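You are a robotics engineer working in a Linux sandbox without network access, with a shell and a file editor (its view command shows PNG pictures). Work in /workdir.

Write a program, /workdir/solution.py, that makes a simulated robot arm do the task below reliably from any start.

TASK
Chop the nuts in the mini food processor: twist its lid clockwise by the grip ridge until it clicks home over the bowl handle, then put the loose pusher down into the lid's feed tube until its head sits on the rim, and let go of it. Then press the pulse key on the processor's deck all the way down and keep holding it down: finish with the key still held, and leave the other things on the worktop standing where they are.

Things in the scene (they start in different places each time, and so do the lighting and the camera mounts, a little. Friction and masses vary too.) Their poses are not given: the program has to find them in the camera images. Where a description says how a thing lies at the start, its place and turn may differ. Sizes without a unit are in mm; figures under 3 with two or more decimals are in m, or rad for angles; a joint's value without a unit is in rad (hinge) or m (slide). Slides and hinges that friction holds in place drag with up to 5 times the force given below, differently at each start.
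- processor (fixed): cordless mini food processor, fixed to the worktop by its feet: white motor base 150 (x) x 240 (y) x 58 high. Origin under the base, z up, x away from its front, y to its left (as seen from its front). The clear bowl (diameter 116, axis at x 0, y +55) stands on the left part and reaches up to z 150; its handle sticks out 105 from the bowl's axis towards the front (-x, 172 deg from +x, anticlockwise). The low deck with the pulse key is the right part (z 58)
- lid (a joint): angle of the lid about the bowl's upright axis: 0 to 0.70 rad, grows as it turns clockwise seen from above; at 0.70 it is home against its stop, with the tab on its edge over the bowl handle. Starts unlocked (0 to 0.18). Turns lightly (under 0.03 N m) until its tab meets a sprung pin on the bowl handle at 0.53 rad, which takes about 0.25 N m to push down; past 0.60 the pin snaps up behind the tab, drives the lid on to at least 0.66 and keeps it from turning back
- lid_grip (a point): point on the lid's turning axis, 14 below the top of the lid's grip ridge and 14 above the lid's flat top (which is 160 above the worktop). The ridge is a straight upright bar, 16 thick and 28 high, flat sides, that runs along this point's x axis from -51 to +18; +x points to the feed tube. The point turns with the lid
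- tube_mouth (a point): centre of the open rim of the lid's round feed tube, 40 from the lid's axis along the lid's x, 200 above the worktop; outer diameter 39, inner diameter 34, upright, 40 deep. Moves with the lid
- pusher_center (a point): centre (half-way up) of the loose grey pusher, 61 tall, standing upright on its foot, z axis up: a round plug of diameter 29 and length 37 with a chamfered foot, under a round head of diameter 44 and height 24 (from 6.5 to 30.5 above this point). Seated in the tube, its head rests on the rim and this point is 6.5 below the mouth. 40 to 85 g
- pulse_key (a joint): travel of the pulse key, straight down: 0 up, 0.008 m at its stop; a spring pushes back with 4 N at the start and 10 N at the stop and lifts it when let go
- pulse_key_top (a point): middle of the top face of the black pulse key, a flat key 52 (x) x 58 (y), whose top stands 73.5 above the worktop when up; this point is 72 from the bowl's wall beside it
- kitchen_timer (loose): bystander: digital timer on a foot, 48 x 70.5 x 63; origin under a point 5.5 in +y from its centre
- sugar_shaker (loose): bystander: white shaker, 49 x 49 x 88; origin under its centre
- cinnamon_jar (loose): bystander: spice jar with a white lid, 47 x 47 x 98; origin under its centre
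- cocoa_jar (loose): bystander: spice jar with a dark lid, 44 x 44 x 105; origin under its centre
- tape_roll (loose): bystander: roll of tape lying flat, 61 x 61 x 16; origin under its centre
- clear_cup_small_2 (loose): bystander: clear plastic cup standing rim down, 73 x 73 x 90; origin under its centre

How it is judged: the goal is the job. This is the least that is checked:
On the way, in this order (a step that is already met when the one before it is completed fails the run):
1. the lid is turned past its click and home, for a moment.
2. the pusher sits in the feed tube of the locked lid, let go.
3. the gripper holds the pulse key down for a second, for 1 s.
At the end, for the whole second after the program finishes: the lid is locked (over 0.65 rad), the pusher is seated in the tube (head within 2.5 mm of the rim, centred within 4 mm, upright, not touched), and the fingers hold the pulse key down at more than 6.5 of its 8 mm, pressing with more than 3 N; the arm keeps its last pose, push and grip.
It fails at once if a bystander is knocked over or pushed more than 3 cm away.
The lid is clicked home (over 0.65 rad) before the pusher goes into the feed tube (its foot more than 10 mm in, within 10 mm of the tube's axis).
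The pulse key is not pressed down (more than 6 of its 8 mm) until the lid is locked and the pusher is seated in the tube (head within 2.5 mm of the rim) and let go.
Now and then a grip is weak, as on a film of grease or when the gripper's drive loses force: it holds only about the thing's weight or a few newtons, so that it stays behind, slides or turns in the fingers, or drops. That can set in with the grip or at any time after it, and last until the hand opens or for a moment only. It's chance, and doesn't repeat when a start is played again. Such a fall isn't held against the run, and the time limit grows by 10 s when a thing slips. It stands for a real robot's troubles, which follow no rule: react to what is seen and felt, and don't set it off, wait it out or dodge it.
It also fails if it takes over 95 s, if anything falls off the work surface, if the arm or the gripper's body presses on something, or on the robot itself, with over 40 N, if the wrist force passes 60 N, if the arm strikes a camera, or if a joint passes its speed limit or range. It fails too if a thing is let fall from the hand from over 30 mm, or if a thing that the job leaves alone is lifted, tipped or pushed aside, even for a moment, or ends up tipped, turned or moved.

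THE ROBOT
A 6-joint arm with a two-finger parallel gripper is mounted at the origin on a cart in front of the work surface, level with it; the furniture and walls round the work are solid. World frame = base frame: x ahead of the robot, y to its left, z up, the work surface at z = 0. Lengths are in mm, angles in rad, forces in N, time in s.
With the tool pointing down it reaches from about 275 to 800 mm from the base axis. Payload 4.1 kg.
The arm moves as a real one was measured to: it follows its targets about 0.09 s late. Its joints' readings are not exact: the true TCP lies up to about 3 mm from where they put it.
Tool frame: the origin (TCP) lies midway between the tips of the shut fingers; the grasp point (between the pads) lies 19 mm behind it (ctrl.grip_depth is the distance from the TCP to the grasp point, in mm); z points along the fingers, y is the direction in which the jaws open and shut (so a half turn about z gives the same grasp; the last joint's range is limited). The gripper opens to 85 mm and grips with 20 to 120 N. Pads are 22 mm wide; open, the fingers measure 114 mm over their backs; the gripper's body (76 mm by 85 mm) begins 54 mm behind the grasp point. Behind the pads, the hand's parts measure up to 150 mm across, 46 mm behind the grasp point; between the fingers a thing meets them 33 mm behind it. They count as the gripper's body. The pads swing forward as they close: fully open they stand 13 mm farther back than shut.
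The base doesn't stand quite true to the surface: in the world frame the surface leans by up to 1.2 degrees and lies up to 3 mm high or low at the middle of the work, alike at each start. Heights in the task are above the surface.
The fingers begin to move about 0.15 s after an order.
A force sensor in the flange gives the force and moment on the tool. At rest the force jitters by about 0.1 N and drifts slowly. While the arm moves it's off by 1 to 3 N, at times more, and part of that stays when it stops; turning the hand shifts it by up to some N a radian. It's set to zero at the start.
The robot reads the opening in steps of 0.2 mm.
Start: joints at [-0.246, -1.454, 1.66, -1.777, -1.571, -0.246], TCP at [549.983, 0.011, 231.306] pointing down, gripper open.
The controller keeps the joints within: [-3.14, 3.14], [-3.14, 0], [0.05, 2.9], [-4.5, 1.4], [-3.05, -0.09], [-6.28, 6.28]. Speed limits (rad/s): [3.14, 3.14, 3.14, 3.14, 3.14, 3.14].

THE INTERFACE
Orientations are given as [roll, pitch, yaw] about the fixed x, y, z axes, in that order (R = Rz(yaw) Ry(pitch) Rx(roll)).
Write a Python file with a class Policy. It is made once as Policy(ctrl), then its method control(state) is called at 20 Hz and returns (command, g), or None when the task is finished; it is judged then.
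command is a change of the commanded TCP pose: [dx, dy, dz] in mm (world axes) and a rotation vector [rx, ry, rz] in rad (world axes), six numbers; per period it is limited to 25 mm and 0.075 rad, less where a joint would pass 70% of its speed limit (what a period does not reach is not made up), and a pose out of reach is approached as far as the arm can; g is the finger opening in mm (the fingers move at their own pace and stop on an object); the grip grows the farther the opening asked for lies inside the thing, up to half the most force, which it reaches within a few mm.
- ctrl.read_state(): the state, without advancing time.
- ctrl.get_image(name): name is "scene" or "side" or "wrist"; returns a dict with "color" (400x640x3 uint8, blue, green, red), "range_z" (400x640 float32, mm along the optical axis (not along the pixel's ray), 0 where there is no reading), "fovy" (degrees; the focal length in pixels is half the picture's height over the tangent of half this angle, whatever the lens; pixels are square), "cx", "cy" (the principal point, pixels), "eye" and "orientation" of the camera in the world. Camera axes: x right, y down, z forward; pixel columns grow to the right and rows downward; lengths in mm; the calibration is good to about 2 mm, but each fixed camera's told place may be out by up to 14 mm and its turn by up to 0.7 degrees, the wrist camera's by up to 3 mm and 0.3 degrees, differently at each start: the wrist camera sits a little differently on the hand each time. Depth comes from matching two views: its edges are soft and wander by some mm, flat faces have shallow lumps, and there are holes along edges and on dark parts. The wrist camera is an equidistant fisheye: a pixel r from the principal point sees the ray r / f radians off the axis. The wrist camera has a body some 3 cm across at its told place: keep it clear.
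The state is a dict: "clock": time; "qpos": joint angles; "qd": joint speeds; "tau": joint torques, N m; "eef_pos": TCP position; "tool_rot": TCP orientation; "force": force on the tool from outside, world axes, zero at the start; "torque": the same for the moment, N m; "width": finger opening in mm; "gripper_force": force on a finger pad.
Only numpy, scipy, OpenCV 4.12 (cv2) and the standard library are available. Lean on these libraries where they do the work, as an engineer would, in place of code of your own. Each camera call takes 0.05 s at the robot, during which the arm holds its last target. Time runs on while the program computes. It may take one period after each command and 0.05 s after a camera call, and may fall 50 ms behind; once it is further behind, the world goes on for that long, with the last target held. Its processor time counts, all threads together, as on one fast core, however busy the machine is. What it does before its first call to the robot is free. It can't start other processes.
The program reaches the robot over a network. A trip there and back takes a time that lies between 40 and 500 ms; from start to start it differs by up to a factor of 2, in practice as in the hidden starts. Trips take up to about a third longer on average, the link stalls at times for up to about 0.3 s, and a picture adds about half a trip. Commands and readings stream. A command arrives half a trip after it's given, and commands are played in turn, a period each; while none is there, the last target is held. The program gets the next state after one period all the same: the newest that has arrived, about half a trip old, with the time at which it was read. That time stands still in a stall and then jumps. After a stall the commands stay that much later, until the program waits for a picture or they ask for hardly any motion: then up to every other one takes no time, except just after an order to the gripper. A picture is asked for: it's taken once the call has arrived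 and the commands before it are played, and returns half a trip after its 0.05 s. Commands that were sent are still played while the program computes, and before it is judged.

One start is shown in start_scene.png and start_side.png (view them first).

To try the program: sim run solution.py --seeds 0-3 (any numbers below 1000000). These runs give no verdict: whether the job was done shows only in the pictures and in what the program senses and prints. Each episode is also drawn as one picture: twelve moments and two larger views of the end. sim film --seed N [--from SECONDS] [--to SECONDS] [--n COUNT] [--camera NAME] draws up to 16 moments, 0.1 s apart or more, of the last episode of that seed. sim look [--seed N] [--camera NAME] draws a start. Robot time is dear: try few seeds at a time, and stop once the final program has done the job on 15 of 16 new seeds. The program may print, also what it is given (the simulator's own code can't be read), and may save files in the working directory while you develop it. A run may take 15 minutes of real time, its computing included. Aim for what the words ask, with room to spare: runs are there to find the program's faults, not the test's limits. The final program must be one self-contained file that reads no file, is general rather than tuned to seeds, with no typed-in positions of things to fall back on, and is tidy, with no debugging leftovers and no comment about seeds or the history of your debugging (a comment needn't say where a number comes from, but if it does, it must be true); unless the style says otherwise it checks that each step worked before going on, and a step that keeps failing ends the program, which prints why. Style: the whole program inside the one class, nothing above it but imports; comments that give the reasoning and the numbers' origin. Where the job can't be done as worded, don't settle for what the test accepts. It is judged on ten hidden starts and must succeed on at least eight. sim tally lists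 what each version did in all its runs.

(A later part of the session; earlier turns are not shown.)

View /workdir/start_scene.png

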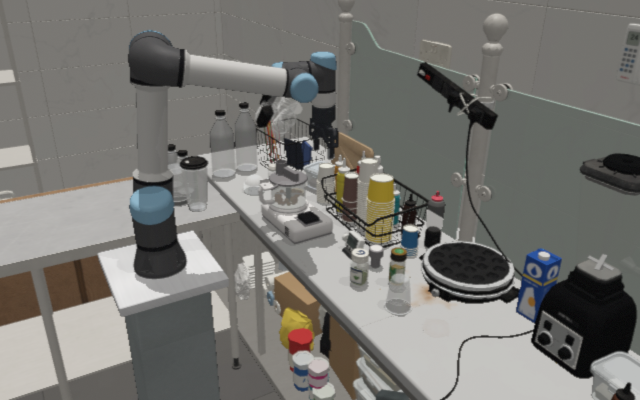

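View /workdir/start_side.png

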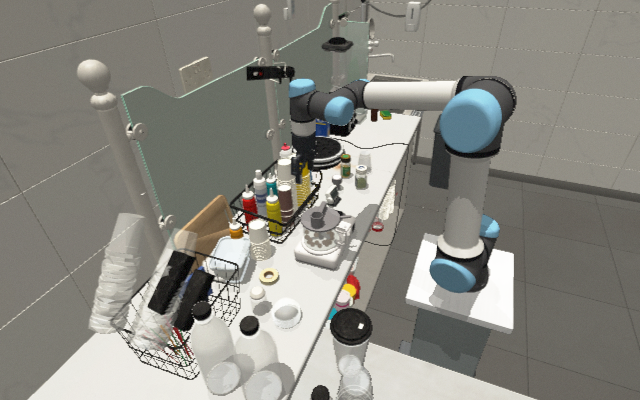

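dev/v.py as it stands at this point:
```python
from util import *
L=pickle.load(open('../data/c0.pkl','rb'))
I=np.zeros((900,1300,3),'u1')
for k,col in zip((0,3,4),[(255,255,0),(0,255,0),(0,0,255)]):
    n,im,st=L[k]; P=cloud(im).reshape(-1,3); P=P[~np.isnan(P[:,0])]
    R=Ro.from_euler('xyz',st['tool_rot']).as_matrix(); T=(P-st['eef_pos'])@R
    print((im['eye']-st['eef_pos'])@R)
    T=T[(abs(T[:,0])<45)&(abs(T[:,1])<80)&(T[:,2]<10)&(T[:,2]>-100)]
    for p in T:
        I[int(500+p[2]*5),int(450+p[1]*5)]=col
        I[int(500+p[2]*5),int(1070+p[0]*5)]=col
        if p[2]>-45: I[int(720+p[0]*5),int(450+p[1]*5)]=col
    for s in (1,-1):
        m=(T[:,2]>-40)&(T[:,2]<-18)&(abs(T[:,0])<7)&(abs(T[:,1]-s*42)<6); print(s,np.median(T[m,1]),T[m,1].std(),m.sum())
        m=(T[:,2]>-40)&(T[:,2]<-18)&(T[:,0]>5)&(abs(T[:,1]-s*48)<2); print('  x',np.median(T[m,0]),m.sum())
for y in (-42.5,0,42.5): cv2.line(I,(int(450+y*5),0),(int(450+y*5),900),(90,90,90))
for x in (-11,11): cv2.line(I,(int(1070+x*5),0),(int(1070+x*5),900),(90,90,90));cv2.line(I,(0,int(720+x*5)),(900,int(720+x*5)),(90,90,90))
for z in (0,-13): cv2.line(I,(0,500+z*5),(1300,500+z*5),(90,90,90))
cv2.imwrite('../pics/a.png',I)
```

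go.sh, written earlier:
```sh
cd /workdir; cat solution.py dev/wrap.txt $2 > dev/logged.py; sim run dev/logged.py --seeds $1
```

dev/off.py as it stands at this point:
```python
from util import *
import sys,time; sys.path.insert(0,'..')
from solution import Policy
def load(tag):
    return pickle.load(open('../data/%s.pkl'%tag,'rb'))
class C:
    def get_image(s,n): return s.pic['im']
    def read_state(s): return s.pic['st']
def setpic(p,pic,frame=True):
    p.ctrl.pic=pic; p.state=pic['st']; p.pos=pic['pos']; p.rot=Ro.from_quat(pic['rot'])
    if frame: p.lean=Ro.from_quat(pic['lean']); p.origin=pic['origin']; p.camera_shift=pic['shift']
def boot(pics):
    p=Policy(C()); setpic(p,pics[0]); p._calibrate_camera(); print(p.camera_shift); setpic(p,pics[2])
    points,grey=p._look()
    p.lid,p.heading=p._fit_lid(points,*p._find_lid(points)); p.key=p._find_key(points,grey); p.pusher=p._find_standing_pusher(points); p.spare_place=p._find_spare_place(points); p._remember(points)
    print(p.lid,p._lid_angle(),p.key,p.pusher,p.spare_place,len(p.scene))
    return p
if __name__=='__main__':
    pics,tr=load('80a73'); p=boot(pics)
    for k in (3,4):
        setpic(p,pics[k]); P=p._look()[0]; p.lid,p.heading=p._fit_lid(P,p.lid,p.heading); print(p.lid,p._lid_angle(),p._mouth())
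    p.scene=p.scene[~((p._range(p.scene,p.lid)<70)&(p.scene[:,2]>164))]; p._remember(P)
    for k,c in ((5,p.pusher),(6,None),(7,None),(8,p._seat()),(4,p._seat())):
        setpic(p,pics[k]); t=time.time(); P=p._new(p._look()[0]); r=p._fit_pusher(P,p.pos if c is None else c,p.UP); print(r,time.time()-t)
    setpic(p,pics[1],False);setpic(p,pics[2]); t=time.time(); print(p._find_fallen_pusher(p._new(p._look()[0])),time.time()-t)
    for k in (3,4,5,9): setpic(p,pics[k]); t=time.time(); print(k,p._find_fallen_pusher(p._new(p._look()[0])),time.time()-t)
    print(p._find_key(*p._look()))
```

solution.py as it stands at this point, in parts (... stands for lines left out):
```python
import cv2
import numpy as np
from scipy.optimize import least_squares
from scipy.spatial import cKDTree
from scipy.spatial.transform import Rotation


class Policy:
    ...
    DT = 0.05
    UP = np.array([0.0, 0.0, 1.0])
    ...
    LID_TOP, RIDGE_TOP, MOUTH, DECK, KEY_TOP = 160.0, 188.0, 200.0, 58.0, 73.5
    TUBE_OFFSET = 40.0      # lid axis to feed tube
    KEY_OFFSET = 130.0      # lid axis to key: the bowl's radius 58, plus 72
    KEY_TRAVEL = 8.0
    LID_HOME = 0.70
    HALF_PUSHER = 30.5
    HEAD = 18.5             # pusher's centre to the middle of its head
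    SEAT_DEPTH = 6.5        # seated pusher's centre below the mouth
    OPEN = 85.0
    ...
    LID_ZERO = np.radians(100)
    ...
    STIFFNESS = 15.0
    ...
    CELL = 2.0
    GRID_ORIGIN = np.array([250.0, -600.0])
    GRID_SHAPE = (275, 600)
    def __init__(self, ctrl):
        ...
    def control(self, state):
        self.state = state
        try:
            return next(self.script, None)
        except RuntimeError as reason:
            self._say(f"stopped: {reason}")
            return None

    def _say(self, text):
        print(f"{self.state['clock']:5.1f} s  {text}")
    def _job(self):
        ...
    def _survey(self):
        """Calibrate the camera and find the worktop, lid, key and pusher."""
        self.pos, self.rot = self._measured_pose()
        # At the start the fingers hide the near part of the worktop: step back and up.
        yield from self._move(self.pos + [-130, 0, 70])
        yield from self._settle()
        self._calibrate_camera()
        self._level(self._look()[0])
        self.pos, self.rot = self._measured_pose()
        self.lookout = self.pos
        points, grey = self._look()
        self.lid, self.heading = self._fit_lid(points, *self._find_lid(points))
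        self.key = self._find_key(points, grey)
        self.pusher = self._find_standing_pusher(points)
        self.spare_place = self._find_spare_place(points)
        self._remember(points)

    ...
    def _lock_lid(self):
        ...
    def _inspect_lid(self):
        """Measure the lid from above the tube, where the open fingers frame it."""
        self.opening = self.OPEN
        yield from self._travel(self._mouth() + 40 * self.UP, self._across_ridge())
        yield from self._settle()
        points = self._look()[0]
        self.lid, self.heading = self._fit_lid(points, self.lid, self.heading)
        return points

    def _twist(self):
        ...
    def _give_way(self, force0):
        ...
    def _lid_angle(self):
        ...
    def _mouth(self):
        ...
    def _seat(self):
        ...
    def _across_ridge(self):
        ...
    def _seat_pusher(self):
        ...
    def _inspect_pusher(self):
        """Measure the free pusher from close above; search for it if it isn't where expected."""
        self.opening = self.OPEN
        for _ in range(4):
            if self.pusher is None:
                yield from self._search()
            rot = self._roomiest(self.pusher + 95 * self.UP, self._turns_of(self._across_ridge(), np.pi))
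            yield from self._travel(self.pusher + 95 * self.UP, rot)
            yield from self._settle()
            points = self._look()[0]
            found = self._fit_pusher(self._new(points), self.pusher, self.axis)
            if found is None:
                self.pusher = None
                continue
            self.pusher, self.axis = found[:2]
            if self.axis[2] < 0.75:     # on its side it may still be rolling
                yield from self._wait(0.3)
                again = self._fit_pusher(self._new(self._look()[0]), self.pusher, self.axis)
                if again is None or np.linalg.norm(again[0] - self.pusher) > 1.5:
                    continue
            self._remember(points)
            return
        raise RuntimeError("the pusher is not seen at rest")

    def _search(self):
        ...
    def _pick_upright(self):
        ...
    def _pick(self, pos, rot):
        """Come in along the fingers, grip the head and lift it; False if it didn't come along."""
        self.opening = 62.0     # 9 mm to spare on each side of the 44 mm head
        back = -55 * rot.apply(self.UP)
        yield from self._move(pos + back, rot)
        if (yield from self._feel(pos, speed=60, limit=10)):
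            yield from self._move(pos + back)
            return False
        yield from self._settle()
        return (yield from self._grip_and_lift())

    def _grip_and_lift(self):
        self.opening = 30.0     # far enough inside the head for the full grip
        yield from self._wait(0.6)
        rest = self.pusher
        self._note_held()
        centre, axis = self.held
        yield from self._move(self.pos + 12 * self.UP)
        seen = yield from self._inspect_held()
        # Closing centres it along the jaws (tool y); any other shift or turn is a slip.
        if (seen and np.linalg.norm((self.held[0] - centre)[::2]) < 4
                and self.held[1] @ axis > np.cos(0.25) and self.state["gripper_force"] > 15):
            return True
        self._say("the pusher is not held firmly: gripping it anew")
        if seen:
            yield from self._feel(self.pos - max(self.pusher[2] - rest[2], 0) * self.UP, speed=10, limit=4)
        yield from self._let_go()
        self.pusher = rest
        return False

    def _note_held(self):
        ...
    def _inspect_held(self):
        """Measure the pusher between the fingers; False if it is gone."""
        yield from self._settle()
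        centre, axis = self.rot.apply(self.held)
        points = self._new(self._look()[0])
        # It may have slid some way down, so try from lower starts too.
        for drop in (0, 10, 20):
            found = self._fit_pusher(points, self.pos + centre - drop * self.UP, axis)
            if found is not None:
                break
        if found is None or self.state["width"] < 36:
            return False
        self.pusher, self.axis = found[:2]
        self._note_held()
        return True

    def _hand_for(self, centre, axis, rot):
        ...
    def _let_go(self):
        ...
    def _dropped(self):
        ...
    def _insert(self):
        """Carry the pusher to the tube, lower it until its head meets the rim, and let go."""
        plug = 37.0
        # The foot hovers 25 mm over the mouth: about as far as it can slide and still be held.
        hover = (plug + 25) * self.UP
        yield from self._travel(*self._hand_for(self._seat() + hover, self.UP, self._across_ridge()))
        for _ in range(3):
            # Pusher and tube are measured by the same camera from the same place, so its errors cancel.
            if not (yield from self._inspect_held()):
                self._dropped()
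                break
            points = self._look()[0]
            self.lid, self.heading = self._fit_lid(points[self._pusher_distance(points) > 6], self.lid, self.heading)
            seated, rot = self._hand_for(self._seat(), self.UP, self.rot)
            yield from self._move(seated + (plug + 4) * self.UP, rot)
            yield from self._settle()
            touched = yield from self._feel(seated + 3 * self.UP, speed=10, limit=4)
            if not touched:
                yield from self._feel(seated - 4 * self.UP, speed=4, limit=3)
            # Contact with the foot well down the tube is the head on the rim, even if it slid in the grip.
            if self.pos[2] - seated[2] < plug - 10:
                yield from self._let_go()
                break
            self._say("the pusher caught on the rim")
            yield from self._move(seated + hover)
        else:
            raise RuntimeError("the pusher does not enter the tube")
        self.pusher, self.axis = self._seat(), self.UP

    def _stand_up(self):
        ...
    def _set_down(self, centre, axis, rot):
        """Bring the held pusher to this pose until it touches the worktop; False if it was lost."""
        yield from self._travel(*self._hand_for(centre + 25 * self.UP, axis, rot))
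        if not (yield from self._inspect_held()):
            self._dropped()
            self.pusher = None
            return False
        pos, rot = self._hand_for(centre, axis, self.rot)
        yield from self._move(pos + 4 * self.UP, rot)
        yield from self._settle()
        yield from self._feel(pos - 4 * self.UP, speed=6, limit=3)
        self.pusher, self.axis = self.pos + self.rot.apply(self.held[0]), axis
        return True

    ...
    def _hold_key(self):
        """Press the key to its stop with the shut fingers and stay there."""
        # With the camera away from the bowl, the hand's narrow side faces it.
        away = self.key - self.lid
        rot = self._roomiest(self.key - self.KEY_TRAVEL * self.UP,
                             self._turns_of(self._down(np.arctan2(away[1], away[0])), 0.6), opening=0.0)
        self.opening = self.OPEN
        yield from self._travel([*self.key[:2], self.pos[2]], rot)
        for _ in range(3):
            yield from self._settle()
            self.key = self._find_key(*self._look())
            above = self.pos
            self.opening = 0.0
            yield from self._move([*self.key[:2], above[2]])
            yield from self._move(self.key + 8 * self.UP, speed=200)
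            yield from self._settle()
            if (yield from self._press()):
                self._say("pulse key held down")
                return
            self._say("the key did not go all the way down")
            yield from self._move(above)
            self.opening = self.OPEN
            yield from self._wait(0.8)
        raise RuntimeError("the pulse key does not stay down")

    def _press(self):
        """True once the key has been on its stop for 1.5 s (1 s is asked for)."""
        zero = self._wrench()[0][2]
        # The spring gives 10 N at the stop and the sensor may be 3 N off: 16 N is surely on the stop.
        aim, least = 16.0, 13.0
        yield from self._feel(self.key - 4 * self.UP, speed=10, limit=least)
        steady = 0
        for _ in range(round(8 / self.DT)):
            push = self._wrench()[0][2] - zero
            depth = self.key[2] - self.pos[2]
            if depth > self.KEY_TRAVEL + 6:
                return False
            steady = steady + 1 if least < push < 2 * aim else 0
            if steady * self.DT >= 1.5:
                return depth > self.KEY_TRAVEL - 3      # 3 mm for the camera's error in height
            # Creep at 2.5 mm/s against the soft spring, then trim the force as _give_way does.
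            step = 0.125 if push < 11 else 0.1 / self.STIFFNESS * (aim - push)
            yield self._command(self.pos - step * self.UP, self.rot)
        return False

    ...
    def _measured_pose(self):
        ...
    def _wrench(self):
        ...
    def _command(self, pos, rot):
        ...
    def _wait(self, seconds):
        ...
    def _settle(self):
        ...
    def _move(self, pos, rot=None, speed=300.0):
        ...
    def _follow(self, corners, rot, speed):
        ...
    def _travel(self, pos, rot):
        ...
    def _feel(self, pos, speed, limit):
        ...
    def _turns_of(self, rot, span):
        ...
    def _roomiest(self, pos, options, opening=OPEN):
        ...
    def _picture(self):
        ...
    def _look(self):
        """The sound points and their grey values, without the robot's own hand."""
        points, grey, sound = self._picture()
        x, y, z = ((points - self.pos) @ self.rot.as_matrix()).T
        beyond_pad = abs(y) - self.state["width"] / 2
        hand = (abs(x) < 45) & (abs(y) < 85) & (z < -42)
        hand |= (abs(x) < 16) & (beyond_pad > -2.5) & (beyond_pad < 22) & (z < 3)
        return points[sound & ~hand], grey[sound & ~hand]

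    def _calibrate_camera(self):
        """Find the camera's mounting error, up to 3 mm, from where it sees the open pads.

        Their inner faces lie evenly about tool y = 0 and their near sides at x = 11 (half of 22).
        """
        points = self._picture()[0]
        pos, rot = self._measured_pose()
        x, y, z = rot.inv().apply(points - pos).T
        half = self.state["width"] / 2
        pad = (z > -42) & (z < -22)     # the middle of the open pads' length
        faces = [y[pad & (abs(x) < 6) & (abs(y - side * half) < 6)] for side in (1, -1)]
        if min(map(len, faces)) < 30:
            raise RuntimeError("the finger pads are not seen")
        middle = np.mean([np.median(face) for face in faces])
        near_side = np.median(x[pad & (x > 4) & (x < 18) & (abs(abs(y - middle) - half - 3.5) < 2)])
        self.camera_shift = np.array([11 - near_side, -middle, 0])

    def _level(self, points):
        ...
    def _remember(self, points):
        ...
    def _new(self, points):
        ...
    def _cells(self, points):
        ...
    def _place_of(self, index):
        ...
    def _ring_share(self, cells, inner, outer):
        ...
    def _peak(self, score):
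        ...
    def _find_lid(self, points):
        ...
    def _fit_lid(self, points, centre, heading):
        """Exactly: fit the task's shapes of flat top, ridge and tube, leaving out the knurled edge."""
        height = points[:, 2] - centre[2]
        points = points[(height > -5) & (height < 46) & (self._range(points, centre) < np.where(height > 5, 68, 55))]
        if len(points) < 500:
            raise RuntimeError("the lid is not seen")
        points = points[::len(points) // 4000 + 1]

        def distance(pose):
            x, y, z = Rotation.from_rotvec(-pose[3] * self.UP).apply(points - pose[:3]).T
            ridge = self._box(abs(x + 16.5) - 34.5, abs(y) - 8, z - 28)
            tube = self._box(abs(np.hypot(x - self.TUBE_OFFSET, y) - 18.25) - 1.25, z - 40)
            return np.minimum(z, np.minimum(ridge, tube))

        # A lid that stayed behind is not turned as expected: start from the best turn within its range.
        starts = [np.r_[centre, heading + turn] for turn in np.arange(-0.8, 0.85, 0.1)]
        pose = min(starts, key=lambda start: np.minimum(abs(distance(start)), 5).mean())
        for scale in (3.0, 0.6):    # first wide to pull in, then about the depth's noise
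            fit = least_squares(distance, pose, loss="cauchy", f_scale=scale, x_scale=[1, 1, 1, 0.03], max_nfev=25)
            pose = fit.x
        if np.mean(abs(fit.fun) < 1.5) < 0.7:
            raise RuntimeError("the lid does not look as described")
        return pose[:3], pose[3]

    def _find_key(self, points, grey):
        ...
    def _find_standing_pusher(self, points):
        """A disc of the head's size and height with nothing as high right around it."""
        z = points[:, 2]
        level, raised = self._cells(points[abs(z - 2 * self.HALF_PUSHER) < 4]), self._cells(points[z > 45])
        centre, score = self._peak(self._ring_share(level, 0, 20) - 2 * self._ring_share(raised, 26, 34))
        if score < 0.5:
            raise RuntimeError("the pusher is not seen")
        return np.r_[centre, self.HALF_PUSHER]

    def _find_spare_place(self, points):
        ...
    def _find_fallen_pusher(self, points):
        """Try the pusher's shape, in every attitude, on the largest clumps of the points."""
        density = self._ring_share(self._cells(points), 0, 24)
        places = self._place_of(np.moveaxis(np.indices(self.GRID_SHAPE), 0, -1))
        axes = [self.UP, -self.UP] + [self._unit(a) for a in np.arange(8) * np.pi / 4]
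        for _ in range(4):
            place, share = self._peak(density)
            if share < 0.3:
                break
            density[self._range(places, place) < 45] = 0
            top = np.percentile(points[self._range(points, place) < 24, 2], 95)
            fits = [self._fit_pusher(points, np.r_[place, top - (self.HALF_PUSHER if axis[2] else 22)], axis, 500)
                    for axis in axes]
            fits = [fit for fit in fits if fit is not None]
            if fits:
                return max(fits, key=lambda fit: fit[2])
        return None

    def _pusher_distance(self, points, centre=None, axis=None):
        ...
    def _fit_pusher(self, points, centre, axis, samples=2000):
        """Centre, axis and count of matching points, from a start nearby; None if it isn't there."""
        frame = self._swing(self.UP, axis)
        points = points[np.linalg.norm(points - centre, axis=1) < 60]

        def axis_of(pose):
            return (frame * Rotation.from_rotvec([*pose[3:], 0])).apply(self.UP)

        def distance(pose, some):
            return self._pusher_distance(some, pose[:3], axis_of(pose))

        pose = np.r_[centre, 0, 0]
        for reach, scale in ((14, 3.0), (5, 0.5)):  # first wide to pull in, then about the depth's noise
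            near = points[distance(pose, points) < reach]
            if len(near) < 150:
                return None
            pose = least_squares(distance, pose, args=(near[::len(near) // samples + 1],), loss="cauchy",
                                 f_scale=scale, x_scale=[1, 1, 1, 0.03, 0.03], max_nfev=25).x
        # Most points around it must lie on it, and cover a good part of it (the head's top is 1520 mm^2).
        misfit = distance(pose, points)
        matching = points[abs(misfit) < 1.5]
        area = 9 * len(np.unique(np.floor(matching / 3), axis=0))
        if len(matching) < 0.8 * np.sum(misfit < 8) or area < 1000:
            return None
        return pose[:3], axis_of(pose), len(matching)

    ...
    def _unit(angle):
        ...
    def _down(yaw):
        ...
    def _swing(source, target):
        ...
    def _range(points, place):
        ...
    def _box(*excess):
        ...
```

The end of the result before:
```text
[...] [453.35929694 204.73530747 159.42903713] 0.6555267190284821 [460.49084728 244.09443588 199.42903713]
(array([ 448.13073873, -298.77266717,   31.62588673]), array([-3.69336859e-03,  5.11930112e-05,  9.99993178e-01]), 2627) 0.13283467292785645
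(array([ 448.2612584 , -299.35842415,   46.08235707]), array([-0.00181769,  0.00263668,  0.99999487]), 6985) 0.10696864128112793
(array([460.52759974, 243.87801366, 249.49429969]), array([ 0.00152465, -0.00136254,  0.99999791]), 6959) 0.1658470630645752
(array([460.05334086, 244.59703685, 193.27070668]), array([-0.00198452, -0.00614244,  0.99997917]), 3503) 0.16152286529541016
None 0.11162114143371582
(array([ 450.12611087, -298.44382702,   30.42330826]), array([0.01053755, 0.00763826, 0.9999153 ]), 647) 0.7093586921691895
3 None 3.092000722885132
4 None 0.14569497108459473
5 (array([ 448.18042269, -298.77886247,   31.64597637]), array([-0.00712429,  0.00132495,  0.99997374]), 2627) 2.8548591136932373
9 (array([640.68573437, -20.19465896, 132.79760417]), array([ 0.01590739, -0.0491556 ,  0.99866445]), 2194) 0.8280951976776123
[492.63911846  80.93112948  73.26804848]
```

```bash
cd /workdir; python3 - <<'E'
s=open('solution.py').read()
def rep(a,b,n=1):
    global s
    assert s.count(a)>=1,a
    if n: assert s.count(a)==n,(a,s.count(a))
    s=s.replace(a,b)
rep("import cv2\n","from types import SimpleNamespace\n\nimport cv2\n")
rep('''        """The sound points and their grey values, without the robot's own hand."""''','''        """A view without the robot's own hand: all points, the sound ones, and their grey values."""''')
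rep("return points[sound & ~hand], grey[sound & ~hand]","return SimpleNamespace(all=points[~hand], sound=points[sound & ~hand], grey=grey[sound & ~hand])")
rep('''        points, grey = self._look()
        self.lid, self.heading = self._fit_lid(points, *self._find_lid(points))
        self.key = self._find_key(points, grey)
        self.pusher = self._find_standing_pusher(points)
        self.spare_place = self._find_spare_place(points)
        self._remember(points)''','''        view = self._look()
        self.lid, self.heading = self._fit_lid(view.all, *self._find_lid(view.all))
        self.key = self._find_key(view.sound, view.grey)
        self.pusher = self._find_standing_pusher(view.sound)
        self.spare_place = self._find_spare_place(view.sound)
        self._remember(view.sound)''')
rep('''        points = self._look()[0]
        self.lid, self.heading = self._fit_lid(points, self.lid, self.heading)
        return points''','''        view = self._look()
        self.lid, self.heading = self._fit_lid(view.all, self.lid, self.heading)
        return view.sound''')
rep('''            if not (yield from self._inspect_held()):
                self._dropped()
                break
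            points = self._look()[0]
            self.lid, self.heading = self._fit_lid(points[self._pusher_distance(points) > 6], self.lid, self.heading)
''','''            view = yield from self._inspect_held()
            if not view:
                self._dropped()
                break
            others = view.all[self._pusher_distance(view.all) > 6]
            self.lid, self.heading = self._fit_lid(others, self.lid, self.heading)
''')
rep('''"""Measure the pusher between the fingers; False if it is gone."""''','''"""Measure the pusher between the fingers and return the view, or None if it is gone."""''')
rep('''        points = self._new(self._look()[0])
        # It may''','''        view = self._look()
        points = self._new(view.sound)
        # It may''')
rep('''            return False
        self.pusher, self.axis = found[:2]
        self._note_held()
        return True''','''            return None
        self.pusher, self.axis = found[:2]
        self._note_held()
        return view''')
rep("            self.key = self._find_key(*self._look())\n","            view = self._look()\n            self.key = self._find_key(view.sound, view.grey)\n")
rep("self._look()[0]","self._look().sound",0)
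rep('''        """Exactly: fit the task's shapes of flat top, ridge and tube, leaving out the knurled edge."""''','''        """Exactly: fit the task's shapes of flat top, ridge and tube, leaving out the knurled edge.

        It needs the unsound points too: the walls that fix its turn are seen at a grazing angle.
        """''')
rep('''        density = self._ring_share(self._cells(points), 0, 24)
''','''        # It can rest on the worktop (61 high at most) or on the processor (240 long).
        points = points[(points[:, 2] < 70) | (self._range(points, (self.lid + self.key) / 2) < 130)]
        density = self._ring_share(self._cells(points), 0, 24)
''')
rep('''            fits = [fit for fit in fits if fit is not None]
''','''            # A fit under something recorded earlier is just the far side of that thing.
            fits = [fit for fit in fits if fit is not None
                    and not np.any(self.scene[self._range(self.scene, fit[0]) < 10, 2] > fit[0][2] + 10)]
''')
rep('''        frame = self._swing(self.UP, axis)
''','''        sideways = self._swing(self.UP, axis).as_matrix()[:, :2]
''')
rep('''            return (frame * Rotation.from_rotvec([*pose[3:], 0])).apply(self.UP)
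''','''            tilted = axis + sideways @ pose[3:]
            return tilted / np.linalg.norm(tilted)
''')
open('solution.py','w').write(s)
s=open('dev/off.py').read()
s=s.replace("points,grey=p._look()","v=p._look(); points,grey=v.sound,v.grey").replace("p._fit_lid(points,*p._find_lid(points))","p._fit_lid(v.all,*p._find_lid(v.all))").replace("P=p._look()[0]; p.lid,p.heading=p._fit_lid(P,","v=p._look(); P=v.sound; p.lid,p.heading=p._fit_lid(v.all,").replace("p._look()[0]","p._look().sound").replace("print(p._find_key(*p._look()))","")
open('dev/off.py','w').write(s)
E
cd dev; python3 off.py && cd .. && sh dev/go.sh 2-5
```

```text
[2.17226828 0.43278251 0.        ]
[450.01859774 204.79844496 160.04601254] 0.04616650396426447 [491.6519945   81.70701513  73.54286925] [ 451.  -295.    30.5] [469. -97.   0.] 43813
[452.25262595 205.17287083 159.45526793] 0.04060330064480855 [435.11282975 241.31463872 199.45526793]
[452.47732417 204.93108476 159.41222035] 0.6838685546196777 [460.48391002 244.12157574 199.41222035]
(array([ 448.13073873, -298.77266716,   31.62588673]), array([-3.69336858e-03,  5.11929492e-05,  9.99993178e-01]), 2627) 0.17452263832092285
(array([ 448.2612584 , -299.35842415,   46.08235707]), array([-0.00181769,  0.00263668,  0.99999487]), 6985) 0.13195204734802246
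(array([460.52759974, 243.87801366, 249.49429969]), array([ 0.00152465, -0.00136254,  0.99999791]), 6959) 0.18031668663024902
(array([460.05334086, 244.59703685, 193.27070668]), array([-0.00198452, -0.00614244,  0.99997917]), 3503) 0.2568516731262207
None 0.22904062271118164
(array([ 450.12611087, -298.44382702,   30.42330826]), array([0.01053755, 0.00763826, 0.9999153 ]), 647) 0.9531383514404297
3 None 2.180722951889038
4 None 0.36583805084228516
5 (array([ 448.18042269, -298.77886247,   31.64597637]), array([-0.00712429,  0.00132495,  0.99997374]), 2627) 1.2191712856292725
9 None 1.3061084747314453
seed 2: ran (40.43 s, 0.53 s of it while the program computed)
  peaks (forces smoothed over 0.04 s; joint_speed as a share of its limit): {'wrist_N': 23.71, 'joint_speed': 0.46}
  printed:
    TAG 95e40
      1.7 s     shift [ 3.2 -1.9  0. ] lid [489. 110. 160.] 0.114 key [454. -15.  74.] pusher [ 389. -451.   30.] spare [ 459. -179.    0.]
      4.6 s     lid [490.5 109.9 159.9] 0.100 mouth [498.9 149.  199.9]
     12.2 s     lid [490.5 109.8 159.9] 0.693 mouth [519.3 137.6 199.9]
     12.2 s  lid locked at 0.69 rad
     15.9 s     fit _inspect_pusher [ 385.7 -456.2   30.4] [-0.004 -0.004  1.   ] n=2668 q=0.98 tool [ 6.  -1.5 95.1]
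     19.0 s     fit _inspect_held [ 385.  -456.9   41.8] [ 0.001 -0.002  1.   ] n=6879 q=0.99 tool [ 1.  -0.   0.6]
     23.2 s     fit _inspect_held [519.2 137.7 255.4] [-0.003 -0.003  1.   ] n=6790 q=0.99 tool [1.  0.1 0.6]
     23.2 s     lid [490.9 110.1 159.9] 0.695 mouth [519.8 137.8 199.9]
     31.2 s     fit _inspect_pusher [520.3 138.3 193.8] [ 0.006 -0.006  1.   ] n=2565 q=0.98 tool [-0.8  0.1 94.6]
     31.2 s  pusher seated
     39.0 s     key depth 8.0 F [-6.6  1.9 15.7]
     39.0 s  pulse key held down
seed 3: ran (38.78 s, 0.78 s of it while the program computed)
  peaks (forces smoothed over 0.04 s; joint_speed as a share of its limit): {'wrist_N': 23.57, 'joint_speed': 0.49}
  printed:
    TAG 7b067
      1.6 s     shift [ 0.7 -1.7  0. ] lid [443. 145. 160.] 0.013 key [451.  15.  73.] pusher [ 397. -201.   30.] spare [ 489. -125.    0.]
      4.1 s     lid [444.5 144.8 158.8] 0.012 mouth [436.  183.9 198.8]
     11.9 s     lid [444.5 144.4 158.8] 0.689 mouth [462.4 180.3 198.8]
     11.9 s  lid locked at 0.69 rad
     14.6 s     fit _inspect_pusher [ 394.1 -203.2   30.9] [-0.006 -0.008  1.   ] n=2673 q=0.98 tool [ 3.3  1.6 94.6]
     17.8 s     fit _inspect_held [ 393.7 -204.1   42.1] [-0.003  0.003  1.   ] n=6949 q=0.99 tool [ 1.  -0.1  0.8]
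     21.1 s     fit _inspect_held [462.3 180.2 254.2] [-0.001 -0.     1.   ] n=6967 q=0.99 tool [ 1.  -0.   0.9]
     21.1 s     lid [444.6 144.9 158.9] 0.686 mouth [462.4 180.7 198.9]
     28.6 s     fit _inspect_pusher [462.9 181.4 192.6] [-0.005 -0.003  1.   ] n=2546 q=0.98 tool [-0.9 -0.2 94.7]
     28.6 s  pusher seated
     37.4 s     key depth 10.1 F [-7.2  1.1 16.2]
     37.4 s  pulse key held down
seed 4: ran (37.66 s, 0.82 s of it while the program computed)
  peaks (forces smoothed over 0.04 s; joint_speed as a share of its limit): {'wrist_N': 31.29, 'joint_speed': 0.48}
  printed:
    TAG d26bf
      1.5 s     shift [ 0.5 -1.7  0. ] lid [503. 160. 160.] 0.099 key [467.  36.  73.] pusher [ 439. -247.   30.] spare [ 451. -109.    0.]
      4.6 s     lid [505.9 160.  159.3] 0.089 mouth [514.6 199.1 199.3]
     11.9 s     lid [506.  159.5 159.2] 0.679 mouth [535.  187.1 199.2]
     11.9 s  lid locked at 0.68 rad
     15.0 s     fit _inspect_pusher [ 435.6 -250.6   31. ] [-0.003 -0.004  1.   ] n=2660 q=0.98 tool [ 4.9 -0.2 94.5]
     17.9 s     fit _inspect_held [ 435.2 -251.3   42.4] [-0.009  0.004  1.   ] n=6919 q=0.99 tool [ 0.8 -0.3  0.7]
     21.4 s     fit _inspect_held [534.8 187.2 254.7] [ 0.004 -0.002  1.   ] n=6859 q=0.99 tool [ 0.8 -0.1  0.7]
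     21.4 s     lid [506.2 159.9 159.3] 0.675 mouth [535.1 187.5 199.3]
     29.0 s     fit _inspect_pusher [534.8 188.5 193.1] [-0.007 -0.006  1.   ] n=2567 q=0.97 tool [-0.5  0.9 94.6]
     29.0 s  pusher seated
     36.3 s     key depth 6.1 F [-7.9  0.8 16. ]
     36.3 s  pulse key held down
seed 5: ran (39.87 s, 0.77 s of it while the program computed)
  peaks (forces smoothed over 0.04 s; joint_speed as a share of its limit): {'wrist_N': 23.17, 'joint_speed': 0.53}
  printed:
    TAG 7d925
      1.8 s     shift [-0.9 -2.2  0. ] lid [488. 183. 160.] 0.018 key [470.  53.  73.] pusher [ 481. -215.   30.] spare [491. -95.   0.]
      4.7 s     lid [489.6 182.5 159.7] 0.004 mouth [488.7 222.5 199.7]
     12.6 s     lid [489.6 182.5 159.7] 0.695 mouth [514.4 213.9 199.7]
     12.6 s  lid locked at 0.69 rad
     16.1 s     fit _inspect_pusher [ 479.1 -218.9   30.8] [0.002 0.003 1.   ] n=2637 q=0.98 tool [ 4.2 -0.9 94.7]
     19.1 s     fit _inspect_held [ 478.3 -219.5   42.2] [-0.     0.004  1.   ] n=6988 q=0.99 tool [1.  0.2 0.6]
     23.1 s     fit _inspect_held [514.5 213.9 255.1] [-0.003 -0.005  1.   ] n=6928 q=0.99 tool [0.9 0.2 0.7]
     23.1 s     lid [489.6 182.5 159.7] 0.690 mouth [514.3 214.  199.7]
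     30.9 s     fit _inspect_pusher [514.6 214.7 193.6] [-0.001 -0.     1.   ] n=2574 q=0.98 tool [-0.7  0.2 94.7]
     30.9 s  pusher seated
     38.5 s     key depth 6.8 F [-8.5  0.7 16.2]
     38.5 s  pulse key held down
seed 2 drawn, picture: /workdir/pics/film_7_2.png
seed 3 drawn, picture: /workdir/pics/film_7_3.png
seed 4 drawn, picture: /workdir/pics/film_7_4.png
seed 5 drawn, picture: /workdir/pics/film_7_5.png
4 run
```

```bash
cd /workdir/dev; cat > v.py <<'E'
from off import *
np.set_printoptions(suppress=True,precision=2,linewidth=200)
ims=[]
for tag,kd in (('80a73',8.6),('95e40',8.0),('7b067',10.1),('d26bf',6.1),('7d925',6.8)):
    pics,tr=load(tag); p=Policy(C()); setpic(p,pics[0]); p._calibrate_camera()
    P=p._picture()[0]; pos,rot=p._measured_pose(); x,y,z=rot.inv().apply(P-pos).T
    half=p.state['width']/2; out=[]
    for s in (1,-1):
        m=(x>-6)&(x<9)&(s*y-half>1)&(s*y-half<4)&(z>-57)&(z<-44); out.append((np.median(z[m]),z[m].std(),m.sum()))
    print(tag,kd,np.array(out).ravel())
    p=boot(pics); v=p._look(); z=v.sound[:,2]; points=v.sound
    level, raised = p._cells(points[abs(z - 61) < 4]), p._cells(points[z > 45])
    sc=p._ring_share(level, 0, 20) - 2 * p._ring_share(raised, 26, 34)
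    for k in range(3):
        c,s=p._peak(sc); i=np.unravel_index(sc.argmax(),sc.shape); sc[max(i[0]-20,0):i[0]+20,max(i[1]-20,0):i[1]+20]=0
        print('   ',c,s,p._fit_pusher(points[z>6],np.r_[c,30.5],p.UP))
    ims.append(pics[2]['im']['color'])
ims.append(pics[-1]['im']['color'])
cv2.imwrite('../pics/a.png',np.vstack([np.hstack(ims[i:i+2]) for i in (0,2,4)]))
E
python3 v.py
```

View /workdir/pics/a.png

View /workdir/pics/film_7_2.png

```text
80a73 8.6 [-50.82   1.21 170.   -50.26   0.67  27.  ]
[2.17 0.43 0.  ]
[450.02 204.8  160.05] 0.04616650396426447 [491.65  81.71  73.54] [ 451.  -295.    30.5] [469. -97.   0.] 43813
    [ 451. -295.] 0.92649186 (array([ 450.08, -298.52,   30.58]), array([0.01, 0.01, 1.  ]), 656)
    [455. 363.] 0.43533123 None
    [ 571. -277.] 0.36484623 None
95e40 8.0 [-50.61   1.54 153.   -49.72   0.75  29.  ]
[ 3.24 -1.85  0.  ]
[489.47 109.52 160.05] 0.11363407154081884 [453.89 -14.98  73.56] [ 389.  -451.    30.5] [ 459. -179.    0.] 46229
    [ 389. -451.] 0.81923634 (array([ 387.62, -456.02,   30.89]), array([-0.03, -0.01,  1.  ]), 420)
    [453. 345.] 0.4757821 None
    [ 555. -301.] 0.36133015 None
7b067 10.1 [-51.91   1.25 153.   -51.48   0.85  22.  ]
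[ 0.68 -1.71  0.  ]
[442.53 144.65 159.64] 0.013263151024750286 [451.32  15.27  73.19] [ 397.  -201.    30.5] [ 489. -125.    0.] 45183
    [ 397. -201.] 0.9274448 (array([ 394.94, -203.15,   30.48]), array([-0.01,  0.01,  1.  ]), 699)
    [455. 347.] 0.35349303 None
    [ 577. -291.] 0.3337441 None
d26bf 6.1 [-48.28   1.18 146.   -47.64   0.83  32.  ]
[ 0.46 -1.68  0.  ]
[503.28 160.25 159.85] 0.09904249872716786 [467.01  36.17  73.45] [ 439.  -247.    30.5] [ 451. -109.    0.] 45279
    [ 439. -247.] 0.9190819 (array([ 436.19, -250.37,   30.95]), array([0.01, 0.02, 1.  ]), 645)
    [451. 347.] 0.45539236 None
    [ 553. -221.] 0.37585434 None
7d925 6.8 [-49.29   1.4  181.   -48.02   0.7   15.  ]
[-0.92 -2.22  0.  ]
[488.35 182.52 160.01] 0.018448812529456404 [470.22  53.4   73.4 ] [ 481.  -215.    30.5] [491. -95.   0.] 44213
    [ 481. -215.] 0.93375397 (array([ 480.66, -219.45,   30.76]), array([-0.01,  0.02,  1.  ]), 698)
    [443. 351.] 0.40063092 None
    [ 475. -331.] 0.34540945 None
```

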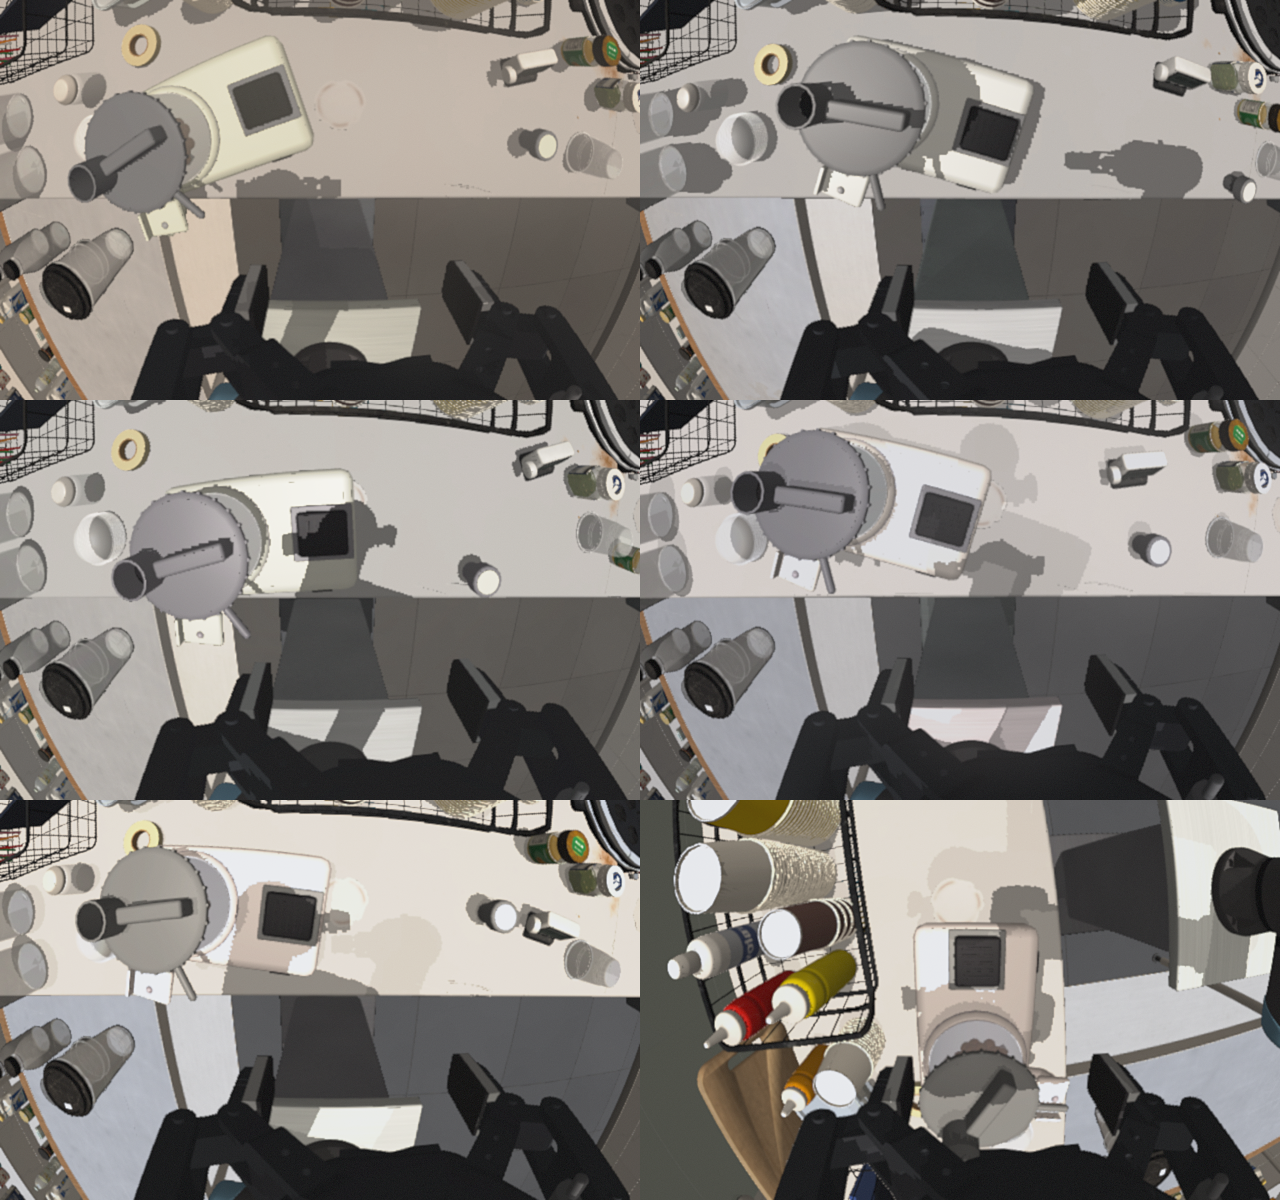

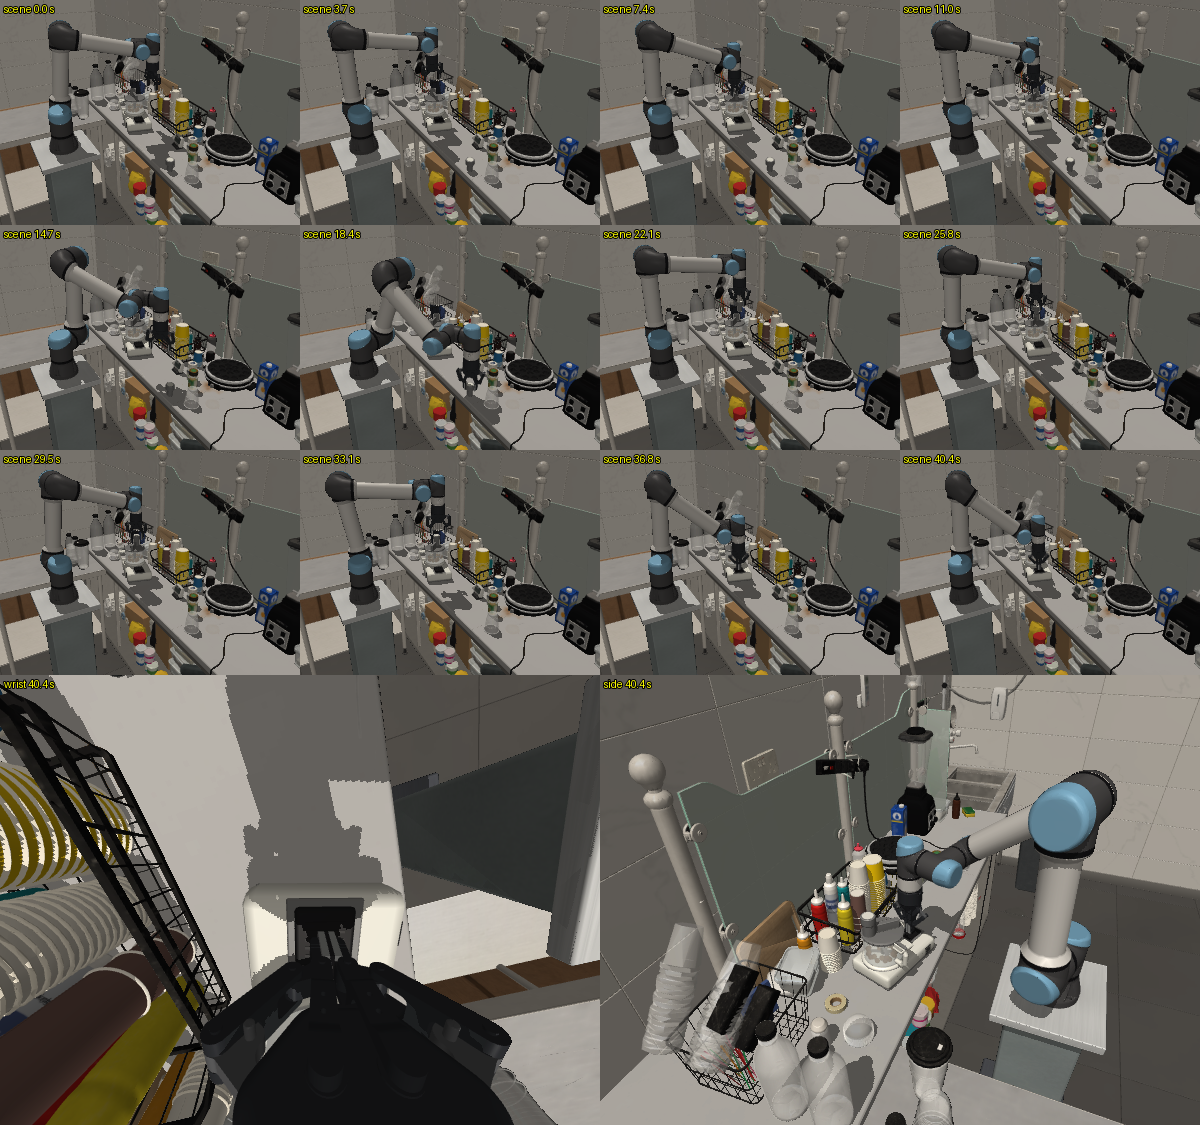

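```bash
cd /workdir; cat > dev/ed.py <<'E'
s=open('/workdir/solution.py').read()
def rep(a,b,n=1):
    global s
    assert s.count(a)>=1,a
    if n: assert s.count(a)==n,(a,s.count(a))
    s=s.replace(a,b)
def save(): open('/workdir/solution.py','w').write(s)
E
cd dev; python3 - <<'E'
from ed import *
rep('''        self.pusher = self._find_standing_pusher(view.sound)
        self.spare_place = self._find_spare_place(view.sound)
        self._remember(view.sound)''','''        self.spare_place = self._find_spare_place(view.sound)
        seen = [view.sound]
        self.pusher = self._find_standing_pusher(view.sound)
        for side in (-250, 250):    # it may be hidden by a jar or lie outside the picture
            if self.pusher is None:
                yield from self._move(self.lookout + [0, side, 0])
                yield from self._settle()
                seen.append(self._look().sound)
                self.pusher = self._find_standing_pusher(seen[-1])
        if self.pusher is None:
            raise RuntimeError("the pusher is not seen")
        self._remember(np.vstack(seen))''')
rep('''        """A disc of the head's size and height with nothing as high right around it."""''','''        """A disc of the head's size and height with nothing as high right around it, or None."""''')
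rep('''        centre, score = self._peak(self._ring_share(level, 0, 20) - 2 * self._ring_share(raised, 26, 34))
        if score < 0.5:
            raise RuntimeError("the pusher is not seen")
        return np.r_[centre, self.HALF_PUSHER]''','''        centre = self._peak(self._ring_share(level, 0, 20) - 2 * self._ring_share(raised, 26, 34))[0]
        found = self._fit_pusher(points[z > 6], np.r_[centre, self.HALF_PUSHER], self.UP)
        return None if found is None else found[0]''')
rep('''        Their inner faces lie evenly about tool y = 0 and their near sides at x = 11 (half of 22).
''','''        Their inner faces lie evenly about tool y = 0, their near sides at x = 11 (half of 22),
        and their back ends a pad's length (twice grip_depth) plus 13 behind the TCP.
''')
rep('''        near_side = np.median(x[pad & (x > 4) & (x < 18) & (abs(abs(y - middle) - half - 3.5) < 2)])
        self.camera_shift = np.array([11 - near_side, -middle, 0])''','''        within = abs(abs(y - middle) - half - 3) < 1.5      # inside a pad's thickness
        near_side = np.median(x[pad & within & (x > 4) & (x < 18)])
        back = -2 * self.ctrl.grip_depth - 13
        back_end = np.median(z[within & (abs(x - near_side + 10) < 7) & (abs(z - back) < 6)])
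        self.camera_shift = np.array([11 - near_side, -middle, back - back_end])''')
rep("return depth > self.KEY_TRAVEL - 3      # 3 mm for the camera's error in height","return depth > self.KEY_TRAVEL - 1.5    # less would be something else in the way")
save()
E
sed -i 's/^class C:/class C:\n    grip_depth=18.7/' off.py
python3 - <<'E'
from off import *
for tag,kd in (('80a73',8.6),('95e40',8.0),('7b067',10.1),('d26bf',6.1),('7d925',6.8)):
    p=boot(load(tag)[0]); print('   corrected depth',kd-p.camera_shift[2])
E
cat > drop.txt <<'E'
    drop_at = None; dropped = 0
    def _insert(s):
        if s.drop_at is None: s.drop_at = s.state['clock'] + 0.15 + 0.25 * (int(s.tag, 16) % 7); print('DROP in', s.drop_at - s.state['clock'])
        yield from _Base._insert(s)
    def _command(s, pos, rot):
        c, g = _Base._command(s, pos, rot)
        if s.drop_at is not None and s.state['clock'] > s.drop_at and s.dropped < 8:
            if not s.dropped: print('DROP at', pos.round(0))
            s.dropped += 1; g = 47.0
        return c, g
E
cd ..; sh dev/go.sh 2-4 dev/drop.txt
```

```text
[2.20753277 0.43278251 0.5461667 ]
[450.01859774 204.79844496 160.04601254] 0.04616650396426447 [491.6519945   81.70701513  73.54286925] [ 450.07682725 -298.51679542   30.58033634] [469. -97.   0.] 43813
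   corrected depth 8.6
[ 3.2206344  -1.85118132  0.15146655]
[489.46710209 109.52038131 160.05261859] 0.11363407154081884 [453.89495225 -14.9781719   73.55536992] [ 387.6225952  -456.01827609   30.88843561] [ 459. -179.    0.] 46228
   corrected depth 8.0
[ 0.68771412 -1.71107479  1.5001021 ]
[442.53436737 144.65171778 159.63971616] 0.013263151024750286 [451.3153527   15.27109267  73.19409159] [ 394.93712521 -203.15412228   30.48118084] [ 489. -125.    0.] 45183
   corrected depth 10.1
[ 0.45916171 -1.67903906 -2.12628235]
[503.27663124 160.2517903  159.85029602] 0.09904249872716786 [467.00548697  36.1659808   73.44679703] [ 436.1900714  -250.37204774   30.94982894] [ 451. -109.    0.] 45279
   corrected depth 6.1
[-0.93230834 -2.21953234 -0.88460764]
[488.34615154 182.52051719 160.00719449] 0.018448812529456404 [470.21595598  53.40165062  73.40481625] [ 480.66120459 -219.45376351   30.76491788] [491. -95.   0.] 44212
   corrected depth 6.8
seed 2: ran (77.83 s, 1.68 s of it while the program computed)
  peaks (forces smoothed over 0.04 s; joint_speed as a share of its limit): {'wrist_N': 22.2, 'joint_speed': 0.69}
  printed:
    TAG 95e40
      1.8 s     fit _find_standing_pusher [ 387.4 -456.8   31. ] [0.    0.007 1.   ] n=436 q=0.86 tool [-32.5 456.  260.9]
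      1.8 s     shift [ 3.2 -1.9  0.2] lid [490. 110. 160.] 0.108 key [454. -15.  74.] pusher [ 387. -457.   31.] spare [ 457. -181.    0.]
      4.7 s     lid [490.6 110.  159.9] 0.099 mouth [498.9 149.1 199.9]
     12.3 s     lid [490.6 110.  159.9] 0.696 mouth [519.4 137.7 199.9]
     12.3 s  lid locked at 0.70 rad
     16.1 s     fit _inspect_pusher [ 385.9 -456.3   30.4] [-0.001 -0.006  1.   ] n=2593 q=0.98 tool [ 0.8  1.5 95.6]
     19.2 s     fit _inspect_held [ 385.  -456.9   41.8] [-0.003 -0.003  1.   ] n=6881 q=0.99 tool [1.  0.2 0.6]
    DROP in 0.8999999999999986
    DROP at [ 398. -403.  103.]
     23.4 s     fit _inspect_held None
     23.4 s     fit _inspect_held None
     23.4 s     fit _inspect_held None
     23.4 s  the pusher slipped out of the hand
     24.3 s     fit _inspect_pusher None
     32.2 s     fit _inspect_pusher [ 433.  -332.3   18.8] [0.626 0.75  0.213] n=3107 q=0.98 tool [ 1.9  1.8 95.5]
     32.7 s     fit _inspect_pusher [ 433.  -332.1   18.8] [0.623 0.753 0.213] n=3099 q=0.98 tool [ 1.8  1.9 95.5]
     32.7 s  the pusher lies on its side: standing it up
     35.9 s     fit _inspect_held [ 432.7 -332.4   30.2] [0.625 0.75  0.216] n=8868 q=0.99 tool [18.4  0.2 -7.5]
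     39.1 s     fit _inspect_held [ 457.  -181.    45.4] [-0.91   0.364  0.198] n=8784 q=0.99 tool [18.3  0.2 -7.4]
     42.9 s     fit _stand_up [ 457.9 -181.6   18.5] [-0.908  0.359  0.215] n=6987 q=0.99 tool [12.5  0.3  6.1]
     44.5 s     fit _inspect_held [ 458.1 -181.8   30.1] [-0.909  0.355  0.216] n=6735 q=0.99 tool [11.4  0.2  6. ]
     50.0 s     fit _inspect_held [ 456.9 -181.    55.3] [ 0.    -0.006  1.   ] n=6698 q=0.99 tool [11.6  0.1  6. ]
     54.8 s     fit _inspect_pusher [ 456.1 -179.1   30.4] [-0.004 -0.009  1.   ] n=2587 q=0.98 tool [-0.7  2.  94.6]
     58.0 s     fit _inspect_held [ 455.7 -179.6   41.8] [-0.001 -0.002  1.   ] n=6973 q=0.99 tool [ 0.7 -0.   0.6]
     61.0 s     fit _inspect_held [519.3 137.7 255.4] [ 0.001 -0.     1.   ] n=6882 q=0.99 tool [0.7 0.  0.6]
     61.0 s     lid [490.8 110.2 159.9] 0.696 mouth [519.6 137.8 199.9]
     68.5 s     fit _inspect_pusher [520.4 138.3 193.7] [-0.001 -0.013  1.   ] n=2523 q=0.97 tool [-0.8 -0.2 94.7]
     68.5 s  pusher seated
     76.3 s     key depth 7.8 F [-8.6  1.4 15.8]
     76.3 s  pulse key held down
seed 3: ran (30.57 s, 1.27 s of it while the program computed)
  peaks (forces smoothed over 0.04 s; joint_speed as a share of its limit): {'wrist_N': 10.08, 'joint_speed': 0.49}
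  printed:
    TAG 7b067
      1.6 s     fit _find_standing_pusher [ 395.6 -203.7   30.5] [0.006 0.002 1.   ] n=706 q=0.93 tool [-24.4 203.1 266.8]
      1.6 s     shift [ 0.7 -1.7  1.5] lid [443. 145. 160.] 0.012 key [451.  15.  73.] pusher [ 396. -204.   31.] spare [ 489. -125.    0.]
      4.2 s     lid [444.5 144.7 158.9] 0.010 mouth [435.9 183.7 198.9]
     11.9 s     lid [444.6 144.4 158.8] 0.686 mouth [462.3 180.2 198.8]
     11.9 s  lid locked at 0.69 rad
     14.6 s     fit _inspect_pusher [ 393.8 -203.2   30.9] [-0.005 -0.004  1.   ] n=2607 q=0.98 tool [ 0.4  1.8 94.7]
     17.9 s     fit _inspect_held [ 393.4 -204.    42.1] [-0.004  0.001  1.   ] n=7124 q=0.99 tool [ 0.8 -0.   0.8]
    DROP in 0.6499999999999986
    DROP at [ 401. -164.   79.]
     21.1 s     fit _inspect_held None
     21.1 s     fit _inspect_held None
     21.1 s     fit _inspect_held None
     21.1 s  the pusher slipped out of the hand
     21.9 s     fit _inspect_pusher None
     28.6 s     fit _inspect_pusher [408.2 -93.1  19.1] [0.112 0.972 0.209] n=3100 q=0.98 tool [ 0.7 -0.9 95.2]
     29.1 s     fit _inspect_pusher [408.2 -93.6  18.9] [0.11  0.972 0.209] n=3094 q=0.98 tool [ 1.1 -1.1 95.4]
     29.1 s  the pusher lies on its side: standing it up
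     29.1 s  stopped: there is no room for the hand
seed 4: ran (31.64 s, 1.23 s of it while the program computed)
  peaks (forces smoothed over 0.04 s; joint_speed as a share of its limit): {'wrist_N': 8.08, 'joint_speed': 0.48}
  printed:
    TAG d26bf
      1.5 s     fit _find_standing_pusher [ 436.2 -250.4   30.9] [0.015 0.02  1.   ] n=645 q=0.93 tool [ 16.3 249.8 265.9]
      1.5 s     shift [ 0.5 -1.7 -2.1] lid [503. 160. 160.] 0.099 key [467.  36.  73.] pusher [ 436. -250.   31.] spare [ 451. -109.    0.]
      4.7 s     lid [505.9 160.  159.3] 0.093 mouth [514.7 199.1 199.3]
     12.0 s     lid [505.7 159.6 159.2] 0.681 mouth [534.7 187.2 199.2]
     12.0 s  lid locked at 0.68 rad
     15.1 s     fit _inspect_pusher [ 436.2 -250.8   31.1] [-0.007 -0.005  1.   ] n=2551 q=0.98 tool [ 0.3 -0.3 94.9]
     18.0 s     fit _inspect_held [ 435.6 -251.7   42.3] [-0.008  0.004  1.   ] n=6698 q=0.99 tool [ 1.  -0.3  0.7]
    DROP in 1.3999999999999986
    DROP at [475. -79. 181.]
     21.4 s     fit _inspect_held None
     21.4 s     fit _inspect_held None
     21.4 s     fit _inspect_held None
     21.4 s  the pusher slipped out of the hand
     22.2 s     fit _inspect_pusher None
     29.8 s     fit _inspect_pusher [ 497.1 -197.3   19.4] [-0.269 -0.942  0.203] n=3184 q=0.99 tool [ 2.4 -1.6 94.5]
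     30.2 s     fit _inspect_pusher [ 497.  -197.4   19.4] [-0.27  -0.94   0.211] n=3144 q=0.99 tool [ 2.5 -1.6 94.5]
     30.2 s  the pusher lies on its side: standing it up
     30.2 s  stopped: there is no room for the hand
seed 2 drawn, picture: /workdir/pics/film_10_2.png
seed 3 drawn, picture: /workdir/pics/film_10_3.png
seed 4 drawn, picture: /workdir/pics/film_10_4.png
3 run
```

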